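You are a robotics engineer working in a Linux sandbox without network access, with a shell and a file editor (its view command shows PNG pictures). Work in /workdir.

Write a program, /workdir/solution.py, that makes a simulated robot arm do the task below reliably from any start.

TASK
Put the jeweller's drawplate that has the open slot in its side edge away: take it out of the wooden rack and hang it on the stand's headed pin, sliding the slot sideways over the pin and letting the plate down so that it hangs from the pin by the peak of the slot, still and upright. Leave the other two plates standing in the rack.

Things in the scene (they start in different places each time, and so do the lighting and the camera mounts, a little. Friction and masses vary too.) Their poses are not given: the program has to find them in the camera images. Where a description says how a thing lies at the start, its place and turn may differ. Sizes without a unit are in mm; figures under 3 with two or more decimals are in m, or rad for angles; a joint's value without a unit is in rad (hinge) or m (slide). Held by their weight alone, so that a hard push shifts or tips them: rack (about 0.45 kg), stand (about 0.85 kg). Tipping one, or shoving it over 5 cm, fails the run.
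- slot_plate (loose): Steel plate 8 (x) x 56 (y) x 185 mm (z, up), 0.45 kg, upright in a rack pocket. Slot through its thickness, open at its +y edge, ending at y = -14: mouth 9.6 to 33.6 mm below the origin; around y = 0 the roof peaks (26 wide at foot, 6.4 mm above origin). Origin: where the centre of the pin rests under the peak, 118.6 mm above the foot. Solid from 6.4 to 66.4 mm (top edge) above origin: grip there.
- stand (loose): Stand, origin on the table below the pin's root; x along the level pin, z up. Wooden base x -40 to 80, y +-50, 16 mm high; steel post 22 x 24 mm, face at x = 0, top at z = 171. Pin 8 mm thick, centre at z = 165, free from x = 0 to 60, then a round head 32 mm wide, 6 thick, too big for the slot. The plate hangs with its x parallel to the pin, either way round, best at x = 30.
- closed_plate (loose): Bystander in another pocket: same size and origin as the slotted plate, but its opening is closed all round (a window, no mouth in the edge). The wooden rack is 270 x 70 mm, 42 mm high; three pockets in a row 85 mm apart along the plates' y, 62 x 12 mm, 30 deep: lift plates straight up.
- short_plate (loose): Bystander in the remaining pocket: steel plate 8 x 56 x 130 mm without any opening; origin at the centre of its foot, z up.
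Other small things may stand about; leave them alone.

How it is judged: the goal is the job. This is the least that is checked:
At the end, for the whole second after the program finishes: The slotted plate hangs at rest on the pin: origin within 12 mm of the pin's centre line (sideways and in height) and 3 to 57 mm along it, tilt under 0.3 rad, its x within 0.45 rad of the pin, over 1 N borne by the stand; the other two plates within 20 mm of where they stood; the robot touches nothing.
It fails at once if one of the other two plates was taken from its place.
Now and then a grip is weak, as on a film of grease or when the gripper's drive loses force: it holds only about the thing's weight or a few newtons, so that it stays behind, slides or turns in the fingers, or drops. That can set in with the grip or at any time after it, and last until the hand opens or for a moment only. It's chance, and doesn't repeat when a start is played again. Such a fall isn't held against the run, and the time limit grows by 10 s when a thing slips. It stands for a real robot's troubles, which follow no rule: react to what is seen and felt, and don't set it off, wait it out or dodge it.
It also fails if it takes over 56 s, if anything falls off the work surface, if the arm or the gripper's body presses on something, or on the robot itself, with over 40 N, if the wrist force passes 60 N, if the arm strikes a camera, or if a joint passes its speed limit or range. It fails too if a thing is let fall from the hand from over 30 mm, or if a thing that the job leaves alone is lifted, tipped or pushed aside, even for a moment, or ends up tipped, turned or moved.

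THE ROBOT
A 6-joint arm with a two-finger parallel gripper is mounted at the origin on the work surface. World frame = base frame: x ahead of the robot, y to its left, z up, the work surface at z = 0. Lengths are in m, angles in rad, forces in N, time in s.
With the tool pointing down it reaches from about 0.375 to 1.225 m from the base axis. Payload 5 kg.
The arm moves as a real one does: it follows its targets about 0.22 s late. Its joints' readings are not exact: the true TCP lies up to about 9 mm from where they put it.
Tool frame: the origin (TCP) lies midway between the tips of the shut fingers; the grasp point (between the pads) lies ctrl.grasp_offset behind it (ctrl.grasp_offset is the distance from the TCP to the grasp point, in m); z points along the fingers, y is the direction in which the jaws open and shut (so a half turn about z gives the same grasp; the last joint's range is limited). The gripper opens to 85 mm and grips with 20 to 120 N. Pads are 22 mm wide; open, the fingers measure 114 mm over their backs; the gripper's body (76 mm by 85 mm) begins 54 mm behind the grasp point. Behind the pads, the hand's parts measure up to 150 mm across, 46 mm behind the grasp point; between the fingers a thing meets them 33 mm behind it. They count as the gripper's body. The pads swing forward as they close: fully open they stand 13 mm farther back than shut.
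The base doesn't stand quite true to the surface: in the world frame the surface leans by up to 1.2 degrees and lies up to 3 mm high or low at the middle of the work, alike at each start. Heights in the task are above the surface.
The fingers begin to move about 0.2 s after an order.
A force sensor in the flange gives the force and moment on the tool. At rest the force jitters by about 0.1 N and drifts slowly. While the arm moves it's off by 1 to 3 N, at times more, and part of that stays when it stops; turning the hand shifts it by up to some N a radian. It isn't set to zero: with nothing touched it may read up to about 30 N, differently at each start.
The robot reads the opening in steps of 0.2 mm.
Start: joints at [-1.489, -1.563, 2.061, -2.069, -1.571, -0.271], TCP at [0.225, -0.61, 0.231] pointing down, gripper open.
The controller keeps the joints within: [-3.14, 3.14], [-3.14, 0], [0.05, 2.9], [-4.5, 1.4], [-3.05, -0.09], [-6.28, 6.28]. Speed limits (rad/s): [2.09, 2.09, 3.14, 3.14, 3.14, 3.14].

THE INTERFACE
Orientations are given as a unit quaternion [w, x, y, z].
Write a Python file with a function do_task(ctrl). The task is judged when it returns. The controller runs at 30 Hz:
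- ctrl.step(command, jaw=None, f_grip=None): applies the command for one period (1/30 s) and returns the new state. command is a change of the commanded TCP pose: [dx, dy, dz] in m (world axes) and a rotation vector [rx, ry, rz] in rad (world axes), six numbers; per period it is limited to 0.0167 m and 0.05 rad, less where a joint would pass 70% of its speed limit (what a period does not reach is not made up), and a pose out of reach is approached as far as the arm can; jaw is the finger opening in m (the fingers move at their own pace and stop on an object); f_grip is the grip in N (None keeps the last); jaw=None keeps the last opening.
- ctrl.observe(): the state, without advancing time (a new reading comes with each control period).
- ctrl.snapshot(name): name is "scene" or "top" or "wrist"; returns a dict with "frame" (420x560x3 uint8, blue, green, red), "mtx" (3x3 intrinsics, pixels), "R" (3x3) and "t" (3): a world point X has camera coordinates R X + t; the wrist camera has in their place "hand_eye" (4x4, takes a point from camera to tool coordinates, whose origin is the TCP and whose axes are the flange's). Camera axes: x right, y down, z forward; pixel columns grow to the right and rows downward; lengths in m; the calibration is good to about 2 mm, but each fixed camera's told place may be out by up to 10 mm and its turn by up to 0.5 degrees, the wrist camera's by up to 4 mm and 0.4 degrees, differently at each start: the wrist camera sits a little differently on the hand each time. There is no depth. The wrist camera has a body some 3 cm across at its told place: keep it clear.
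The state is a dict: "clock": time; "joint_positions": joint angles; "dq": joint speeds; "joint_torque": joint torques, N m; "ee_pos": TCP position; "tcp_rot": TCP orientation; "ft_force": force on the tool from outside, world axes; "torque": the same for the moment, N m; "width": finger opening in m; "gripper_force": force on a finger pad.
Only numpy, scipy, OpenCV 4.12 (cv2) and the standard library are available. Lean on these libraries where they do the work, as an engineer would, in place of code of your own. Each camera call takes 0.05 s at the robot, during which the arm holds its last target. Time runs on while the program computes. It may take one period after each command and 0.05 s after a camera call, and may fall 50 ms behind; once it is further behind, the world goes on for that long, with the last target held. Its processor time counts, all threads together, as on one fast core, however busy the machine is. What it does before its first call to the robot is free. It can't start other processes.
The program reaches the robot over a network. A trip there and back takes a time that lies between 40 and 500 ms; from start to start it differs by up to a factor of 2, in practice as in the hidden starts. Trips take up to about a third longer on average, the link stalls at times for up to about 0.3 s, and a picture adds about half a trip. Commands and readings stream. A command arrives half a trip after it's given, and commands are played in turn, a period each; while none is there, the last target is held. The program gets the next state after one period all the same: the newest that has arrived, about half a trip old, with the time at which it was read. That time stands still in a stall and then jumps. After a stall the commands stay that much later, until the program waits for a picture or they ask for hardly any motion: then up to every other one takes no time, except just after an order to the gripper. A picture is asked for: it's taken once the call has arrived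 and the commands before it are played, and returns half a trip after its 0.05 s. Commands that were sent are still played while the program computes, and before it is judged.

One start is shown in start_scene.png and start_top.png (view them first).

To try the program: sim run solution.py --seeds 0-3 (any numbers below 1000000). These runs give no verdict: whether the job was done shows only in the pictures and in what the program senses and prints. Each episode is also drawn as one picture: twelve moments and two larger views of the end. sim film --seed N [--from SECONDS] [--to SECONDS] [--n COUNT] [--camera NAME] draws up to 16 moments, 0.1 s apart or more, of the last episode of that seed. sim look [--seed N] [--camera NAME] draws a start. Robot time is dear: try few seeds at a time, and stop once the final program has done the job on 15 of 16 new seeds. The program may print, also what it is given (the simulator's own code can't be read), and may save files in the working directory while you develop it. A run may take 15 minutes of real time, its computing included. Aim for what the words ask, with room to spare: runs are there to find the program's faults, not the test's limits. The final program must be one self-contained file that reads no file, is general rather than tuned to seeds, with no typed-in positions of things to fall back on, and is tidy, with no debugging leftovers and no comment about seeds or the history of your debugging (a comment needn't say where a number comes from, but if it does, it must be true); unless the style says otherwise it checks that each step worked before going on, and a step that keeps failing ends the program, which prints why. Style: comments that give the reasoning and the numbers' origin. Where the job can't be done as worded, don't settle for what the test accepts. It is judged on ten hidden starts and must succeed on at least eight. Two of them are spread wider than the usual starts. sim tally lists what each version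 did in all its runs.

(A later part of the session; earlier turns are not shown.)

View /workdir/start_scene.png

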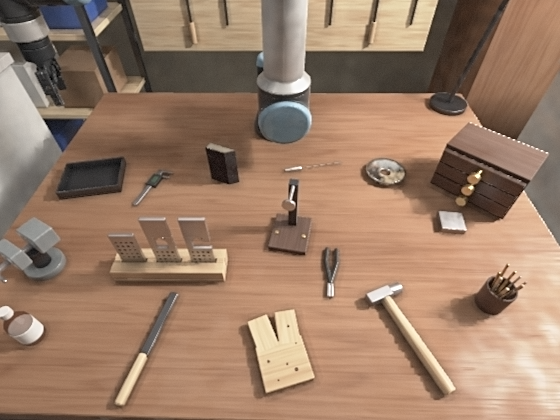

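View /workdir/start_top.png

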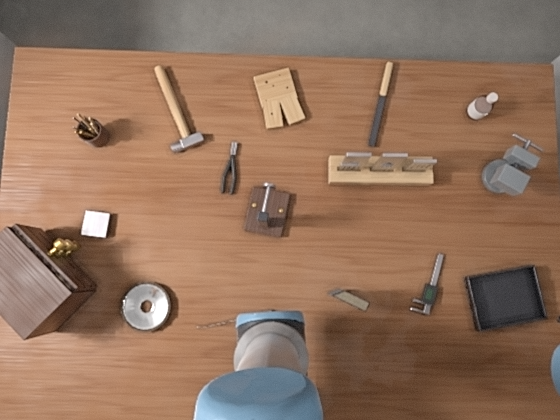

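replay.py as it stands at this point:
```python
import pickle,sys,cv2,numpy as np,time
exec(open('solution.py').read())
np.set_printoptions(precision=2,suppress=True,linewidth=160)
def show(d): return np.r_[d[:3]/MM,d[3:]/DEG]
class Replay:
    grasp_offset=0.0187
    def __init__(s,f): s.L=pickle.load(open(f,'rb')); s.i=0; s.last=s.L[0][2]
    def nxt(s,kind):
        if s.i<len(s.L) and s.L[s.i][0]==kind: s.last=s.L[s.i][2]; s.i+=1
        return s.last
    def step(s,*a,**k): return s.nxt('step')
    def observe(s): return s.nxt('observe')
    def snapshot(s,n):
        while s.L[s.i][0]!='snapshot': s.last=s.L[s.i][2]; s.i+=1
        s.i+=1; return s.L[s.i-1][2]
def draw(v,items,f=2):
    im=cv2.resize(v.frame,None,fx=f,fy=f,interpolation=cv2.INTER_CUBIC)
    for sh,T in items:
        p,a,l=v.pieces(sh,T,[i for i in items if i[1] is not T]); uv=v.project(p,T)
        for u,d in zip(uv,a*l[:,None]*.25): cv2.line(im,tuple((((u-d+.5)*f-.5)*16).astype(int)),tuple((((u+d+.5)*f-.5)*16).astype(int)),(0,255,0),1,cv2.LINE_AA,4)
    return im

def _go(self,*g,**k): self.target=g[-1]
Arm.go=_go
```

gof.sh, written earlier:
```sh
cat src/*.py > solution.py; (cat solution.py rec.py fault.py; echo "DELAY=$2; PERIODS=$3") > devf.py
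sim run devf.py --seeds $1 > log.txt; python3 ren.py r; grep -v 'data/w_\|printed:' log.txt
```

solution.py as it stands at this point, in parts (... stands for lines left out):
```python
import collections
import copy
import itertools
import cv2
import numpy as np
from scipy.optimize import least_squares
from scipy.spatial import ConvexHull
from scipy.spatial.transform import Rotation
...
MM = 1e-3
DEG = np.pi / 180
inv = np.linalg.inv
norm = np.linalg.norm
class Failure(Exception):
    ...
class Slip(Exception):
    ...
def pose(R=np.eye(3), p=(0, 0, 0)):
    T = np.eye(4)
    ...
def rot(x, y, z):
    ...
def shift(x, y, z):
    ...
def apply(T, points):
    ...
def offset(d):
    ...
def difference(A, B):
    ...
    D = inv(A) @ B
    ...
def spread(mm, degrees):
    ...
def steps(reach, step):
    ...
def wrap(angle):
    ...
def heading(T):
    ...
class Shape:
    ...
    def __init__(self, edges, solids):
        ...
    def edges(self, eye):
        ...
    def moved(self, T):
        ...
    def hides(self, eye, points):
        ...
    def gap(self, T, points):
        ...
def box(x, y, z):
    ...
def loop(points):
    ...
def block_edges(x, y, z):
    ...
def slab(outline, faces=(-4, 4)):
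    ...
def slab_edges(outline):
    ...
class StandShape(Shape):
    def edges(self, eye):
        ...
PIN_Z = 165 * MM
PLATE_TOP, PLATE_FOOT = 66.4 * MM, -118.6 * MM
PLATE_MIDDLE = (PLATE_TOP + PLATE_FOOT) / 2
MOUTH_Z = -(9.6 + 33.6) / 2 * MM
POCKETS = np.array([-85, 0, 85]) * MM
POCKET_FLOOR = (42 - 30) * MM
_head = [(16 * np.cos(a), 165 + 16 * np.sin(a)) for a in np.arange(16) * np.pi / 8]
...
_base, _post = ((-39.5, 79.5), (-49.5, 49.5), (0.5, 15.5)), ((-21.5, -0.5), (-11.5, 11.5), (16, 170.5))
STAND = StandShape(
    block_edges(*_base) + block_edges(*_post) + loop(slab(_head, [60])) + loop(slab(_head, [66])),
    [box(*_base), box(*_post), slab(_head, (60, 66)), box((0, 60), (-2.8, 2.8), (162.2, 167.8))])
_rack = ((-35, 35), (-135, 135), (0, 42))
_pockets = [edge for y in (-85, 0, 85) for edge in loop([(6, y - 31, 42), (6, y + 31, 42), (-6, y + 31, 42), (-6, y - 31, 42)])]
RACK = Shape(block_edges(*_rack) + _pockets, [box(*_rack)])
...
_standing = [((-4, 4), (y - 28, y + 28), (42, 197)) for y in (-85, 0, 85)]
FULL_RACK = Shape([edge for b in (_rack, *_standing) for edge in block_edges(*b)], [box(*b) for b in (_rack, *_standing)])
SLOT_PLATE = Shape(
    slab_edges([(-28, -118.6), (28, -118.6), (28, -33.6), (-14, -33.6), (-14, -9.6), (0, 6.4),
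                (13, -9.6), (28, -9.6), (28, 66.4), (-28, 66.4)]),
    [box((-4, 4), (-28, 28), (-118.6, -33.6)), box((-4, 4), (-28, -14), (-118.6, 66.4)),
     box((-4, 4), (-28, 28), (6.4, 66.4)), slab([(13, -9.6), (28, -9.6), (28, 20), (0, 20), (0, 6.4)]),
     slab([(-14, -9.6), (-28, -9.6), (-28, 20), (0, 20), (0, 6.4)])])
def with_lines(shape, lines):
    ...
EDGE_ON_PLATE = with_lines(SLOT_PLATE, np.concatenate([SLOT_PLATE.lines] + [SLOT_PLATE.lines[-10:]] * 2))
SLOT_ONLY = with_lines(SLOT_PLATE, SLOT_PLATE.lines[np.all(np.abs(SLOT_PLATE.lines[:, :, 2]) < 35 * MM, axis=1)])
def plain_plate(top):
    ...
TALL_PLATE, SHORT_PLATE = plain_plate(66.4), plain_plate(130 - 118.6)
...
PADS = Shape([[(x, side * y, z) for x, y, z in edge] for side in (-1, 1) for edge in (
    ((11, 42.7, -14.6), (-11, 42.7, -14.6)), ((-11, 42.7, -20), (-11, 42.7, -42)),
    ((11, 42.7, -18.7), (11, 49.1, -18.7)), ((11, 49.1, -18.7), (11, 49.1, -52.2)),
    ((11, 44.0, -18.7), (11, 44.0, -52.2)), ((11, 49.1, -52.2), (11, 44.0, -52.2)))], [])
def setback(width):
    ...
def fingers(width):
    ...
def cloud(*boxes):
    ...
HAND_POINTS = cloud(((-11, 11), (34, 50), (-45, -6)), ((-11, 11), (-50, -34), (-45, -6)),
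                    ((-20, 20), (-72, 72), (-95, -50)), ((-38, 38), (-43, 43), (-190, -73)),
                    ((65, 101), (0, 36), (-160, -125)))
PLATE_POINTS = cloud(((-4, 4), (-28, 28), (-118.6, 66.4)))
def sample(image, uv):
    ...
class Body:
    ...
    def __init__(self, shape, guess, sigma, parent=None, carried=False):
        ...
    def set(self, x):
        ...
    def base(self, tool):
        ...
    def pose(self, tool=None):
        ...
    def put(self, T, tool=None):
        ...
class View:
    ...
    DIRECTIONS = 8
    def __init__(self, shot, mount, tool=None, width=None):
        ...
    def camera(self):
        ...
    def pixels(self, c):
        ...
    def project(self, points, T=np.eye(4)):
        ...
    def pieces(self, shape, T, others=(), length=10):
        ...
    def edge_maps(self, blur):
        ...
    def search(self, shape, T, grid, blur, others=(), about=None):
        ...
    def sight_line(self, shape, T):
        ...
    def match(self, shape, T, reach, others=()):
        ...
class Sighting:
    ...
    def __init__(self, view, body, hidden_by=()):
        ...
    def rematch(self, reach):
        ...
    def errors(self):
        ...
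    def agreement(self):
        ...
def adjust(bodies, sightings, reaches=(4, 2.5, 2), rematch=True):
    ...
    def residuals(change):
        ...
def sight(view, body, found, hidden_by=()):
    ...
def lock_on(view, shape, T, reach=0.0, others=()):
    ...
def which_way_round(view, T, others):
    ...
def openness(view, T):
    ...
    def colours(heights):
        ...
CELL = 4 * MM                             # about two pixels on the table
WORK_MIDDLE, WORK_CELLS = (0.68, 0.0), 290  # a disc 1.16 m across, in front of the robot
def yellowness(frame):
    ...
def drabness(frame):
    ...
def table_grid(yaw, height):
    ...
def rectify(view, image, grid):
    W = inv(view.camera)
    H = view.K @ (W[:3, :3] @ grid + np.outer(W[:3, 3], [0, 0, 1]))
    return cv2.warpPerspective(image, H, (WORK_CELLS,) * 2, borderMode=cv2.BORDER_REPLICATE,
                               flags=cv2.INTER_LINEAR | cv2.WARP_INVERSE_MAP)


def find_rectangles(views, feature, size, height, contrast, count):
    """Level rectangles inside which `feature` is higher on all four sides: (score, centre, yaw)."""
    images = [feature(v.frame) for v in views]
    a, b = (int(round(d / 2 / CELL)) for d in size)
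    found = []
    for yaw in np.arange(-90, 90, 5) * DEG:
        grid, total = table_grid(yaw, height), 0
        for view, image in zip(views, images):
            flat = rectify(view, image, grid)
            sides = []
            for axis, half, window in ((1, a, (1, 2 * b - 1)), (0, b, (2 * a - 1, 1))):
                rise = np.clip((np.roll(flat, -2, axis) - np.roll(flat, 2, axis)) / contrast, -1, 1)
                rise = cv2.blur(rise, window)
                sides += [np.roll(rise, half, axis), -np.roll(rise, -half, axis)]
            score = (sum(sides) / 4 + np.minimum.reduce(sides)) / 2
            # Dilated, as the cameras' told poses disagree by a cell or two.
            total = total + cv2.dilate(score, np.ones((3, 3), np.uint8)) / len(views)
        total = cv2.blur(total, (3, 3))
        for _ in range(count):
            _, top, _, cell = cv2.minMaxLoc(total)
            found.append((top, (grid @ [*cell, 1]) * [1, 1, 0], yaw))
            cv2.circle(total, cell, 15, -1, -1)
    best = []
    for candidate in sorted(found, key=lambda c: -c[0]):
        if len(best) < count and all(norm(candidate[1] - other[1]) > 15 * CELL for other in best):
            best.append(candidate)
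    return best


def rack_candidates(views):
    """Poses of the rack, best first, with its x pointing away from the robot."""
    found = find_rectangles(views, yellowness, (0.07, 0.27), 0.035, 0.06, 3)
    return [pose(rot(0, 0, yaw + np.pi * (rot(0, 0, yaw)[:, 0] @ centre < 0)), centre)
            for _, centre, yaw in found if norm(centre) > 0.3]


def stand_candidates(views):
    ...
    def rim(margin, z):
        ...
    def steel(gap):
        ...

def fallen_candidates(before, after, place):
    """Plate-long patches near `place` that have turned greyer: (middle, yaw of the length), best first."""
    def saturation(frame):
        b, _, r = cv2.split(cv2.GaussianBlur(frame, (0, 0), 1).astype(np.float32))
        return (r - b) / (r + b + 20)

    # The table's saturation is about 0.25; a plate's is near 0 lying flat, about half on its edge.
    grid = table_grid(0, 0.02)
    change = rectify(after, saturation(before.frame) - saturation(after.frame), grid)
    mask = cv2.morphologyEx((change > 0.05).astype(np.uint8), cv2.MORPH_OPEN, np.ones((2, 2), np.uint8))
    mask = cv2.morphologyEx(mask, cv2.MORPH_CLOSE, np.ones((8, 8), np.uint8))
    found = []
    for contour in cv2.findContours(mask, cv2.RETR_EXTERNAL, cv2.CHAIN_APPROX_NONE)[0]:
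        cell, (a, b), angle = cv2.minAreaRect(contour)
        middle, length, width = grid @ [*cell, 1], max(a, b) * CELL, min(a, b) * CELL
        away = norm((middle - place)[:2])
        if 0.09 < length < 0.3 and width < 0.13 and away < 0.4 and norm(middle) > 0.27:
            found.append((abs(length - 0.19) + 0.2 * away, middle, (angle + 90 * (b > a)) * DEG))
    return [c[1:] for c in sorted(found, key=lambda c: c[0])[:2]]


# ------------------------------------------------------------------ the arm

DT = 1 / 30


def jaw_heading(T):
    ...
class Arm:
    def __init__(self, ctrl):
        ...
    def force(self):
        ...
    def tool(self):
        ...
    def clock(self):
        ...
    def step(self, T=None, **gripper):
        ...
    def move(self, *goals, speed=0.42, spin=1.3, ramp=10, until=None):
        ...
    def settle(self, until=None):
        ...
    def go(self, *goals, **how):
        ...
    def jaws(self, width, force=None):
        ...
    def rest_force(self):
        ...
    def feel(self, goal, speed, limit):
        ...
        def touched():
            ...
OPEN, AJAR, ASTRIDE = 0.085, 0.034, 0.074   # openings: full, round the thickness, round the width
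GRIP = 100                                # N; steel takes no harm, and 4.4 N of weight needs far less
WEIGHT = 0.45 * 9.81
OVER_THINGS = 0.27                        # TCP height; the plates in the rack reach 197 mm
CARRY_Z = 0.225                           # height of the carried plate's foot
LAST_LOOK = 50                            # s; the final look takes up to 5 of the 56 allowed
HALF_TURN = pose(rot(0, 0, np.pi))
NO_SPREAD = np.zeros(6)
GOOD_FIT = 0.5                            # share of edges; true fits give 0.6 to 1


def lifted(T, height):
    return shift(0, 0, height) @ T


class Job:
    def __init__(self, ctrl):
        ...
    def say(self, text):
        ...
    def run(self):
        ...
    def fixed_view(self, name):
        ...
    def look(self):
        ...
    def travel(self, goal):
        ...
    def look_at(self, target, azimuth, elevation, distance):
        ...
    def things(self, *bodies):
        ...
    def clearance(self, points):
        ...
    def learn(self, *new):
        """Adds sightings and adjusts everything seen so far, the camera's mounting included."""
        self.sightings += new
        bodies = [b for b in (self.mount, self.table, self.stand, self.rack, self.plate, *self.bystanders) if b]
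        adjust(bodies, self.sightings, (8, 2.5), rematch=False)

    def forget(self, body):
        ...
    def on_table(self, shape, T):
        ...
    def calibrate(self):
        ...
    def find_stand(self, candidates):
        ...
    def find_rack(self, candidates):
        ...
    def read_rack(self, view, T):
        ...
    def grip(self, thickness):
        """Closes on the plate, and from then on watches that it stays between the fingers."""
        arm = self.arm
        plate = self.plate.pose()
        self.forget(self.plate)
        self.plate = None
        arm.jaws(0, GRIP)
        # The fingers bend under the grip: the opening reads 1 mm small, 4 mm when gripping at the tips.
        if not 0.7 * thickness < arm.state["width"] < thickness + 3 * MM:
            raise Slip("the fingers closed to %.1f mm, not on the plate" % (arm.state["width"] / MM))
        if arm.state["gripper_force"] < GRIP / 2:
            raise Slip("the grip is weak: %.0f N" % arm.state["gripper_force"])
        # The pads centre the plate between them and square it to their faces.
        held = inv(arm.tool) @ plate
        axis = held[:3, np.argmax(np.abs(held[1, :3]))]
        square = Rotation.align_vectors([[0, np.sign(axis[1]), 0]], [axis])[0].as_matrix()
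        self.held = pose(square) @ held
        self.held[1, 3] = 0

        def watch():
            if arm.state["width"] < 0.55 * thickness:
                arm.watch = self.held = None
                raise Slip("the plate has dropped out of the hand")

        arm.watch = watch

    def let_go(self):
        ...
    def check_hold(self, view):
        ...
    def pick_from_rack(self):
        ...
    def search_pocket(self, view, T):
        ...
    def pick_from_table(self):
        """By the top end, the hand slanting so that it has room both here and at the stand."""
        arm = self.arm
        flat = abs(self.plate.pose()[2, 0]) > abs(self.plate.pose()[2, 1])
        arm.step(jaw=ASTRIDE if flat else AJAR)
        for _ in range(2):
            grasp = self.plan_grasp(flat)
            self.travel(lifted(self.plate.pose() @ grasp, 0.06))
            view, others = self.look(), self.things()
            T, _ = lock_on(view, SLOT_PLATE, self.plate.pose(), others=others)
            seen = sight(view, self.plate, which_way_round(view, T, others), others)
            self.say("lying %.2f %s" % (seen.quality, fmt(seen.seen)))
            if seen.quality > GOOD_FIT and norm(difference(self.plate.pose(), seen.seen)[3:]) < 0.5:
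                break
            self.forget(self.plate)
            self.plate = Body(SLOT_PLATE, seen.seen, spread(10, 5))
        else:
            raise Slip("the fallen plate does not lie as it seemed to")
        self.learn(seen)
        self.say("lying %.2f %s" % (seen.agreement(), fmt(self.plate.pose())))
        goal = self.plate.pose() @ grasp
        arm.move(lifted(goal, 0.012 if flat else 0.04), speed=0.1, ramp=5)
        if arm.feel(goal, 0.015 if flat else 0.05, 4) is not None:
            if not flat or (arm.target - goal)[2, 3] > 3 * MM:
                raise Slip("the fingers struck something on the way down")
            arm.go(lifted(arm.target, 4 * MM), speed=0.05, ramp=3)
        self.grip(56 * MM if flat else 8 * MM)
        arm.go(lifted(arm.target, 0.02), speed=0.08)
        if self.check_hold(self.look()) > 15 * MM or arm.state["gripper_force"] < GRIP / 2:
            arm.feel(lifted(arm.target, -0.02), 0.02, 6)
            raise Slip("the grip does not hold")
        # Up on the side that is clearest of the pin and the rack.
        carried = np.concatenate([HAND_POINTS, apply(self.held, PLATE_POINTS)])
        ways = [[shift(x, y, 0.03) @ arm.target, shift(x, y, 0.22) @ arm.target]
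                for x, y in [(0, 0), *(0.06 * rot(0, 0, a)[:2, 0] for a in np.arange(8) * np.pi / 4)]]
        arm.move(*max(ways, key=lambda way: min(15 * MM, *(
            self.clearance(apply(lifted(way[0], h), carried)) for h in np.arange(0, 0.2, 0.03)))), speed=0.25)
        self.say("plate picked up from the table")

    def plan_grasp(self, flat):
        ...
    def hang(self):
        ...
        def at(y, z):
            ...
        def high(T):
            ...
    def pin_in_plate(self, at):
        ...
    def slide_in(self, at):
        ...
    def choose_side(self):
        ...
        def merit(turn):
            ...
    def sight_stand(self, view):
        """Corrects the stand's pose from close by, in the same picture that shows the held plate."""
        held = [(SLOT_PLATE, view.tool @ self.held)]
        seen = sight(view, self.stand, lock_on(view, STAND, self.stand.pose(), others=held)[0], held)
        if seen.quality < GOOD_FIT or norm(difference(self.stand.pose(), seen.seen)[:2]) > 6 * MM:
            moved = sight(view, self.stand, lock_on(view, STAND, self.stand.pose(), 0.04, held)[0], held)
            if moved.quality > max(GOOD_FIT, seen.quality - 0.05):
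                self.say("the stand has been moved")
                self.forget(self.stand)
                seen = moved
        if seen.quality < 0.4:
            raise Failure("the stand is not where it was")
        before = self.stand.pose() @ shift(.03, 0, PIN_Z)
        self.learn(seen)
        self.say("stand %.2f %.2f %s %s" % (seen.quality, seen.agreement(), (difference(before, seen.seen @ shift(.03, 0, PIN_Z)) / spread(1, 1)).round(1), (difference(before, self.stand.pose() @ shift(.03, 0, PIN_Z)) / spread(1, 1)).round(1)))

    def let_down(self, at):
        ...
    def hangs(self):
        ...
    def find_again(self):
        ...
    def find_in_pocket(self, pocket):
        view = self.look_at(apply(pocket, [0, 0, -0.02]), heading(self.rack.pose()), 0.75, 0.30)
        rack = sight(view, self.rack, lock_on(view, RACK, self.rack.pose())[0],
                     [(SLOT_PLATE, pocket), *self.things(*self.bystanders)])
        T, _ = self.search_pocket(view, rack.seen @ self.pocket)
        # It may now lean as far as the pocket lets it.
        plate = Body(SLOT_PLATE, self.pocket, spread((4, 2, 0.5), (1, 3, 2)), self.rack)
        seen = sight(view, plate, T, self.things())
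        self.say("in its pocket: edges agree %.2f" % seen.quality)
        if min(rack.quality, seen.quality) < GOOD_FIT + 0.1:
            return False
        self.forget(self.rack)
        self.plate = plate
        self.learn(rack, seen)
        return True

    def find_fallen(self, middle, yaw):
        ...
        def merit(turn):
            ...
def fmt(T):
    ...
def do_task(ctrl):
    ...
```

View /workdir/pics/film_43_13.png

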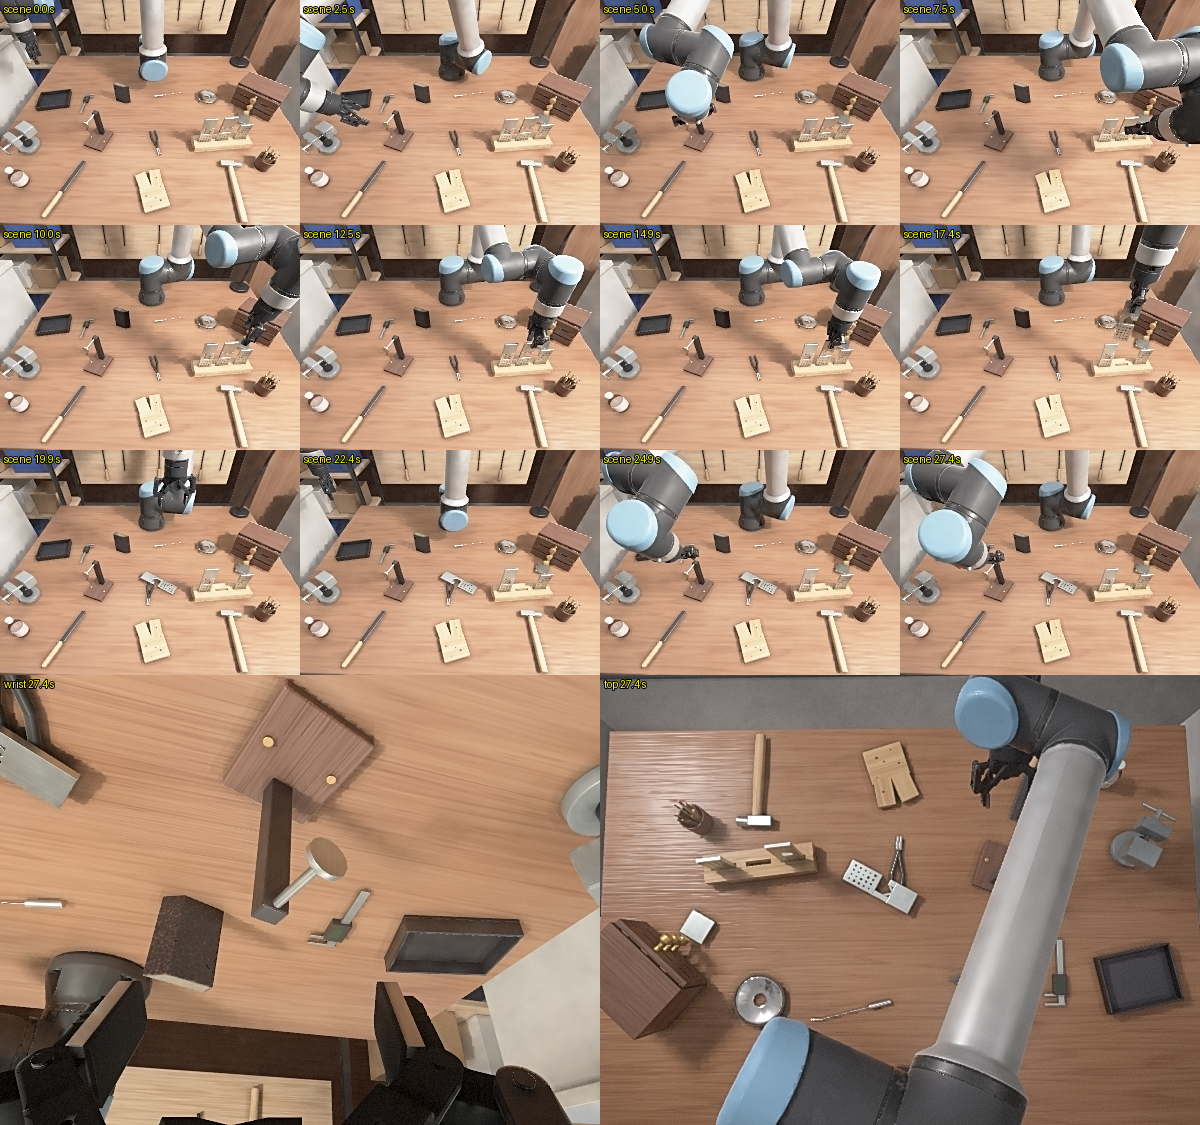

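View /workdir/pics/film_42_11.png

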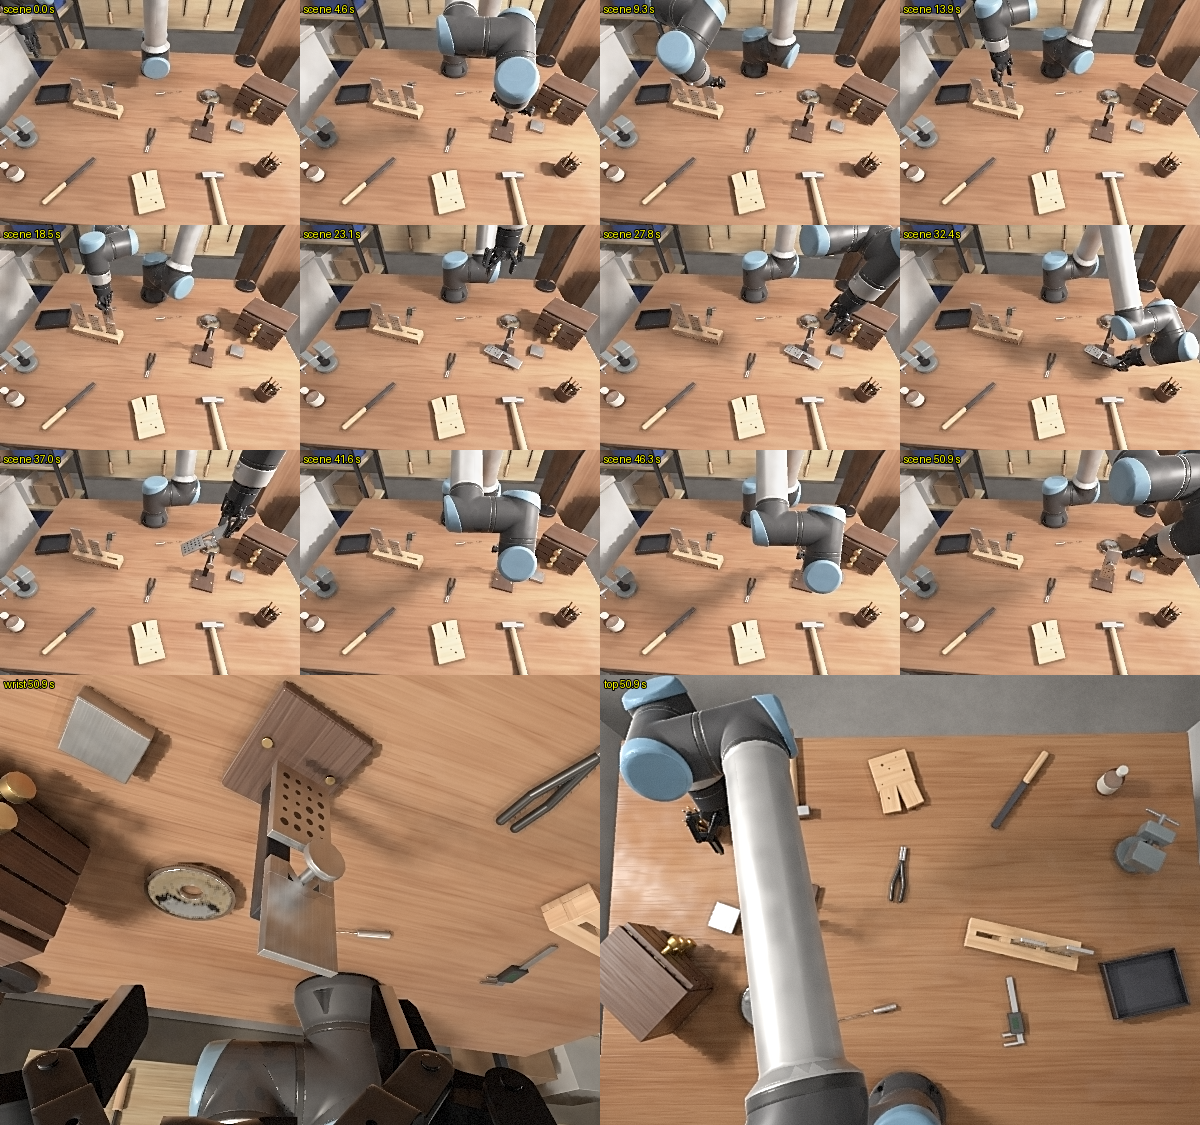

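```bash
cd /workdir; cat > t8.py <<'E'
from replay import *
ims=[]
def sat(frame):
    b,_,r=cv2.split(cv2.GaussianBlur(frame,(0,0),1).astype(np.float32)); return (r-b)/(r+b+20)
for s in sys.argv[1:]:
    L=[(a,r) for k,a,r in pickle.load(open(f'data/r{s}.pkl','rb')) if k=='snapshot' and a!='wrist']
    V=lambda r:View(r,Body(None,inv(pose(r['R'],r['t'])),NO_SPREAD)); st=dict(L[:2])
    for a,r in L[2:]:
        c=rectify(V(r),sat(st[a]['frame'])-sat(r['frame']),table_grid(0,.02)); im=cv2.cvtColor(np.clip(100+c*600,0,255).astype(np.uint8),cv2.COLOR_GRAY2BGR); im[c>.05,2]=255
        for k,(m,y) in enumerate(fallen_candidates(V(st[a]),V(r),np.array([.5,0.05,0]))):
            p=(m[:2]-table_grid(0,0)[:2,2])/CELL; d=np.array([np.cos(y),np.sin(y)])*23; cv2.line(im,tuple((p-d).astype(int)),tuple((p+d).astype(int)),[(0,255,0),(255,0,0)][k])
        ims.append(cv2.resize(im,None,fx=2,fy=2))
while len(ims)%3: ims.append(ims[0]*0)
cv2.imwrite('m.png',np.vstack([np.hstack(ims[i:i+3]) for i in range(0,len(ims),3)]))
E
python3 t8.py 10 11 12 13
```

View /workdir/m.png

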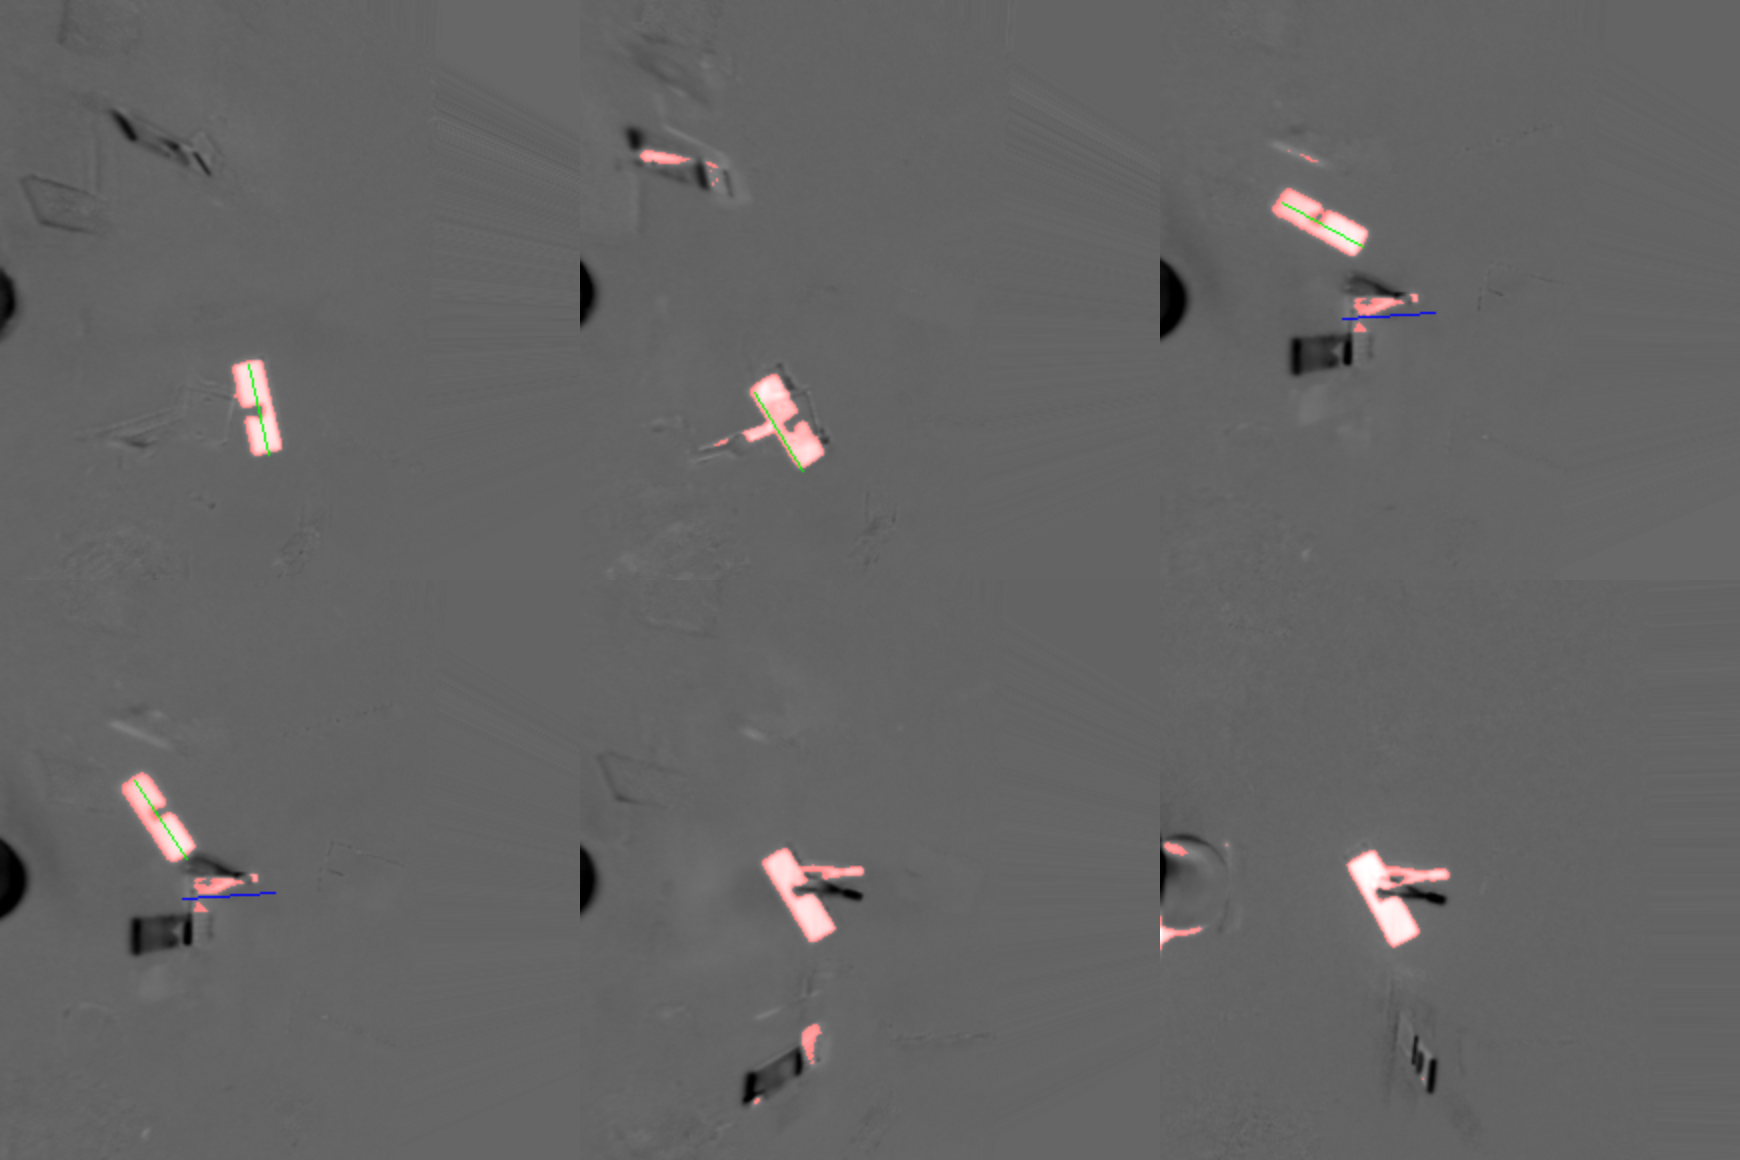

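```bash
cd /workdir; python3 - <<'E'
s=open('src/c_coarse.py').read()
a=s.index("    # The table's saturation is about")
s=s[:a]+'''    # The table's saturation is about 0.25; a plate's is near 0 lying flat, about half on its edge.
    change = np.clip((saturation(before.frame) - saturation(after.frame) - 0.02) / 0.1, 0, 1)
    length, found = int(0.185 / CELL), []
    for yaw in np.arange(-90, 90, 5) * DEG:
        grid = table_grid(yaw, 0.02)
        flat = rectify(after, change, grid)
        # The share of a plate-sized window that has changed, at its full width and seen narrower.
        score = (cv2.blur(flat, (length, int(0.056 / CELL))) + cv2.blur(flat, (length, int(0.02 / CELL)))) / 2
        for _ in range(3):
            _, top, _, cell = cv2.minMaxLoc(score)
            middle = grid @ [*cell, 1]
            if top > 0.2 and norm((middle - place)[:2]) < 0.45 and norm(middle) > 0.27:
                found.append((top, middle, yaw))
            cv2.circle(score, cell, length // 2, 0, -1)
    return [c[1:] for c in distinct(found, 2, 0.08)]
'''
a=s.index("    best = []\n    for candidate"); b=s.index("def rack_candidates")
s=s[:a]+"    return distinct(found, count, 15 * CELL)\n\n\n"+s[b:]
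s=s.replace('''def find_rectangles(''','''def distinct(found, count, apart):
    """The best few of the (score, place, yaw) triples that lie some way apart."""
    best = []
    for candidate in sorted(found, key=lambda c: -c[0]):
        if len(best) < count and all(norm(candidate[1] - other[1]) > apart for other in best):
            best.append(candidate)
    return best


def find_rectangles(''',1)
open('src/c_coarse.py','w').write(s)
s=open('src/e_task.py').read()
s=s.replace('''        bodies = [b for b in (self.mount, self.table, self.stand, self.rack, self.plate, *self.bystanders) if b]
''','''        bodies = [self.mount]
        for body in (s.body for s in self.sightings):
            while body and body not in bodies:
                bodies.append(body)
                body = body.parent
''')
s=s.replace('''def lifted(T, height):''','''def shoved(body):
    """The same thing after a possible knock: still on the table, but free to have slid and turned."""
    return Body(body.shape, np.eye(4), spread((20, 20, 0.3), (0.05, 0.05, 5)), body)


def lifted(T, height):''')
s=s.replace('''                self.forget(self.stand)
                seen = moved
''','''                seen = moved
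                seen.body = self.stand = shoved(self.stand)
''')
s=s.replace('''        self.forget(self.rack)
        self.plate = plate
''','''        self.plate = plate
''').replace('''        self.forget(self.plate)
        self.plate = None
        if place[2]''','''        self.forget(self.plate)
        self.plate, self.stand, self.rack = None, shoved(self.stand), shoved(self.rack)
        if place[2]''')
open('src/e_task.py','w').write(s)
E
cat src/*.py > solution.py; python3 t8.py 10 11 12 13;  bash gof.sh 14 4.0 2; bash gof.sh 15 6.5 12;  bash gof.sh 11 4.45 12
```

```text
seed 14: ran (47.45 s, 4.47 s of it while the program computed)
  peaks (forces smoothed over 0.04 s; joint_speed as a share of its limit): {'wrist_N': 34.2, 'joint_speed': 0.47}
      5.9 s  stand found, edges agree 0.77 and 0.81
      8.8 s  rack: edges agree 0.67, mouth contrast 35 against 5
     11.9 s  above 0.97 0.76
     16.4 s  fit 0.77 [-0.4  0.  -1.2  0.  -0.4  0. ]
     16.4 s  fit 0.75 [-0.5 -0.  -1.1  0.  -0.4  0. ]
     17.0 s  plate lifted, 4.2 N
    FAULT 18.7083 [0.54895171 0.2060614  0.36728388]
     19.2 s  the plate has dropped out of the hand
     23.1 s  fallen plate: edges agree [0.8  0.81 0.8 ] [371.9, 12.6, 5.6, 57.3, -1.8, -1.1]
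     26.6 s  lying 0.99 [370.4, 13.8, 5.8, 57.2, -3.2, -1.0]
     26.6 s  lying 0.98 [370.4, 13.6, 5.3, 57.3, -1.7, -0.8]
     31.3 s  fit 0.85 [-2.1  0.3  0.   0.1 -1.  -0. ]
     31.3 s  fit 0.85 [-0.4  0.3  1.4  0.1 -2.3 -0. ]
     32.8 s  plate picked up from the table
     36.2 s  fit 0.75 [ 1.4 -0.   0.9 -0.1  0.   0. ]
     36.2 s  fit 0.74 [ 2.2 -0.   0.9  0.   1.1  0. ]
     36.2 s  stand 0.90 0.87 [-1.7  1.5  0.1 -0.  -0.5  0.5] [-1.2  1.8  0.5  0.1 -0.1  0.4]
     39.3 s  fit 0.50 [ 0.4 -0.2  0.7 -0.   0.2  0. ]
     39.3 s  fit 0.58 [ 2.4 -0.3  0.8  0.1  1.   0. ]
     42.3 s  the pin bears 3.3 N, [-0.1 -0.1  1.2] mm from where it was expected
     45.8 s  on the pin: edges agree 0.85, origin 36 mm along it, -3.3 aside, 4.5 above, tilt 0.8 degrees
     45.8 s  done: the plate hangs on the pin
seed 14 drawn, picture: /workdir/pics/film_44_14.png
1 run
seed 15: ran (45.78 s, 3.17 s of it while the program computed)
  peaks (forces smoothed over 0.04 s; joint_speed as a share of its limit): {'wrist_N': 48.86, 'joint_speed': 0.51}
      7.1 s  stand found, edges agree 0.67 and 0.76
      9.9 s  rack: edges agree 0.72, mouth contrast 25 against 5
     12.8 s  above 1.00 0.65
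     17.2 s  fit 0.51 [ 0.2 -0.1 -0.3  0.   0.  -0. ]
     17.2 s  fit 0.71 [-0.1 -0.1  4.  -0.  -0.9  0. ]
     18.5 s  the grip does not hold: it bears 5.7 N, the plate slid 4 mm
     22.2 s  in its pocket: edges agree 0.92
    FAULT 22.5833 [ 0.71222216 -0.27200033  0.25244776]
     25.2 s  above 1.00 0.70
     29.8 s  fit 0.77 [-1.   0.  -0.4 -0.  -0.1  0.1]
     29.8 s  fit 0.82 [-1.1  0.  -0.2 -0.  -0.1  0.1]
     30.4 s  plate lifted, 5.6 N
     34.1 s  fit 0.80 [-1.1  0.1 -0.4  0.  -0.1  0.1]
     34.1 s  fit 0.84 [-1.5 -0.   0.5  0.  -0.   0.1]
     34.1 s  stand 0.80 0.80 [ 1.3  0.1  2.1  0.  -0.3  0.1] [ 1.4 -0.2  0.7  0.  -0.   0. ]
     37.7 s  fit 0.76 [-1.1  0.1 -0.4  0.  -0.1  0. ]
     37.7 s  fit 0.75 [-1.6 -0.   0.5  0.   0.   0. ]
     40.8 s  the pin bears 3.3 N, [-0.2  1.2  0.9] mm from where it was expected
     44.2 s  on the pin: edges agree 0.87, origin 32 mm along it, 1.8 aside, 2.2 above, tilt 1.0 degrees
     44.2 s  done: the plate hangs on the pin
seed 15 drawn, picture: /workdir/pics/film_45_15.png
1 run
seed 11: stopped at 54.34 s: the arm or the gripper's body pressed on something with over 40 N (gripper body/arm wrist3 on stand_c2) (54.34 s, 3.14 s of it while the program computed)
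  peaks (forces smoothed over 0.04 s; joint_speed as a share of its limit): {'wrist_N': 40.71, 'joint_speed': 0.69}
      6.7 s  stand found, edges agree 0.78 and 0.69
      9.6 s  rack: edges agree 0.82, mouth contrast 40 against 6
     12.5 s  above 0.98 0.77
     16.9 s  fit 0.82 [-0.7  0.1  0.4 -0.  -0.2 -0. ]
     16.9 s  fit 0.80 [-1.   0.   1.2 -0.  -0.1  0. ]
     17.4 s  plate lifted, 4.8 N
    FAULT 19.75 [0.4856964  0.13772335 0.36698404]
     20.7 s  the plate has dropped out of the hand
     25.8 s  fallen plate: edges agree [0.91 0.75 0.91] [456.1, 44.6, 30.1, 1.2, 57.3, 0.5]
     29.4 s  lying 0.58 [457.4, 44.8, 22.4, -0.0, -57.3, -0.7]
     31.6 s  lying 0.51 [459.4, 54.4, 12.1, 0.3, -57.3, -1.2]
     31.6 s  lying 0.47 [459.9, 55.3, 15.3, 0.4, -57.3, 1.7]
     36.0 s  fit 0.50 [ 1.3 -0.   0.4 -0.   1.2 -0.1]
     36.0 s  fit 0.62 [ 6.9 -0.1 25.6 -0.1 -1.5 -0.1]
     38.0 s  the grip does not hold
     43.5 s  fallen plate: edges agree [0.92 0.66 0.82] [456.2, 44.6, 30.5, 1.2, 57.3, 0.7]
     47.1 s  lying 0.81 [471.3, 99.5, 13.2, 1.1, -57.3, 0.6]
     53.4 s  lying 0.88 [475.6, 108.2, 21.1, 4.6, -57.1, 1.8]
     53.4 s  lying 0.89 [474.5, 102.7, 17.2, 4.7, -56.9, -4.4]
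seed 11 drawn, picture: /workdir/pics/film_46_11.png
1 run
```

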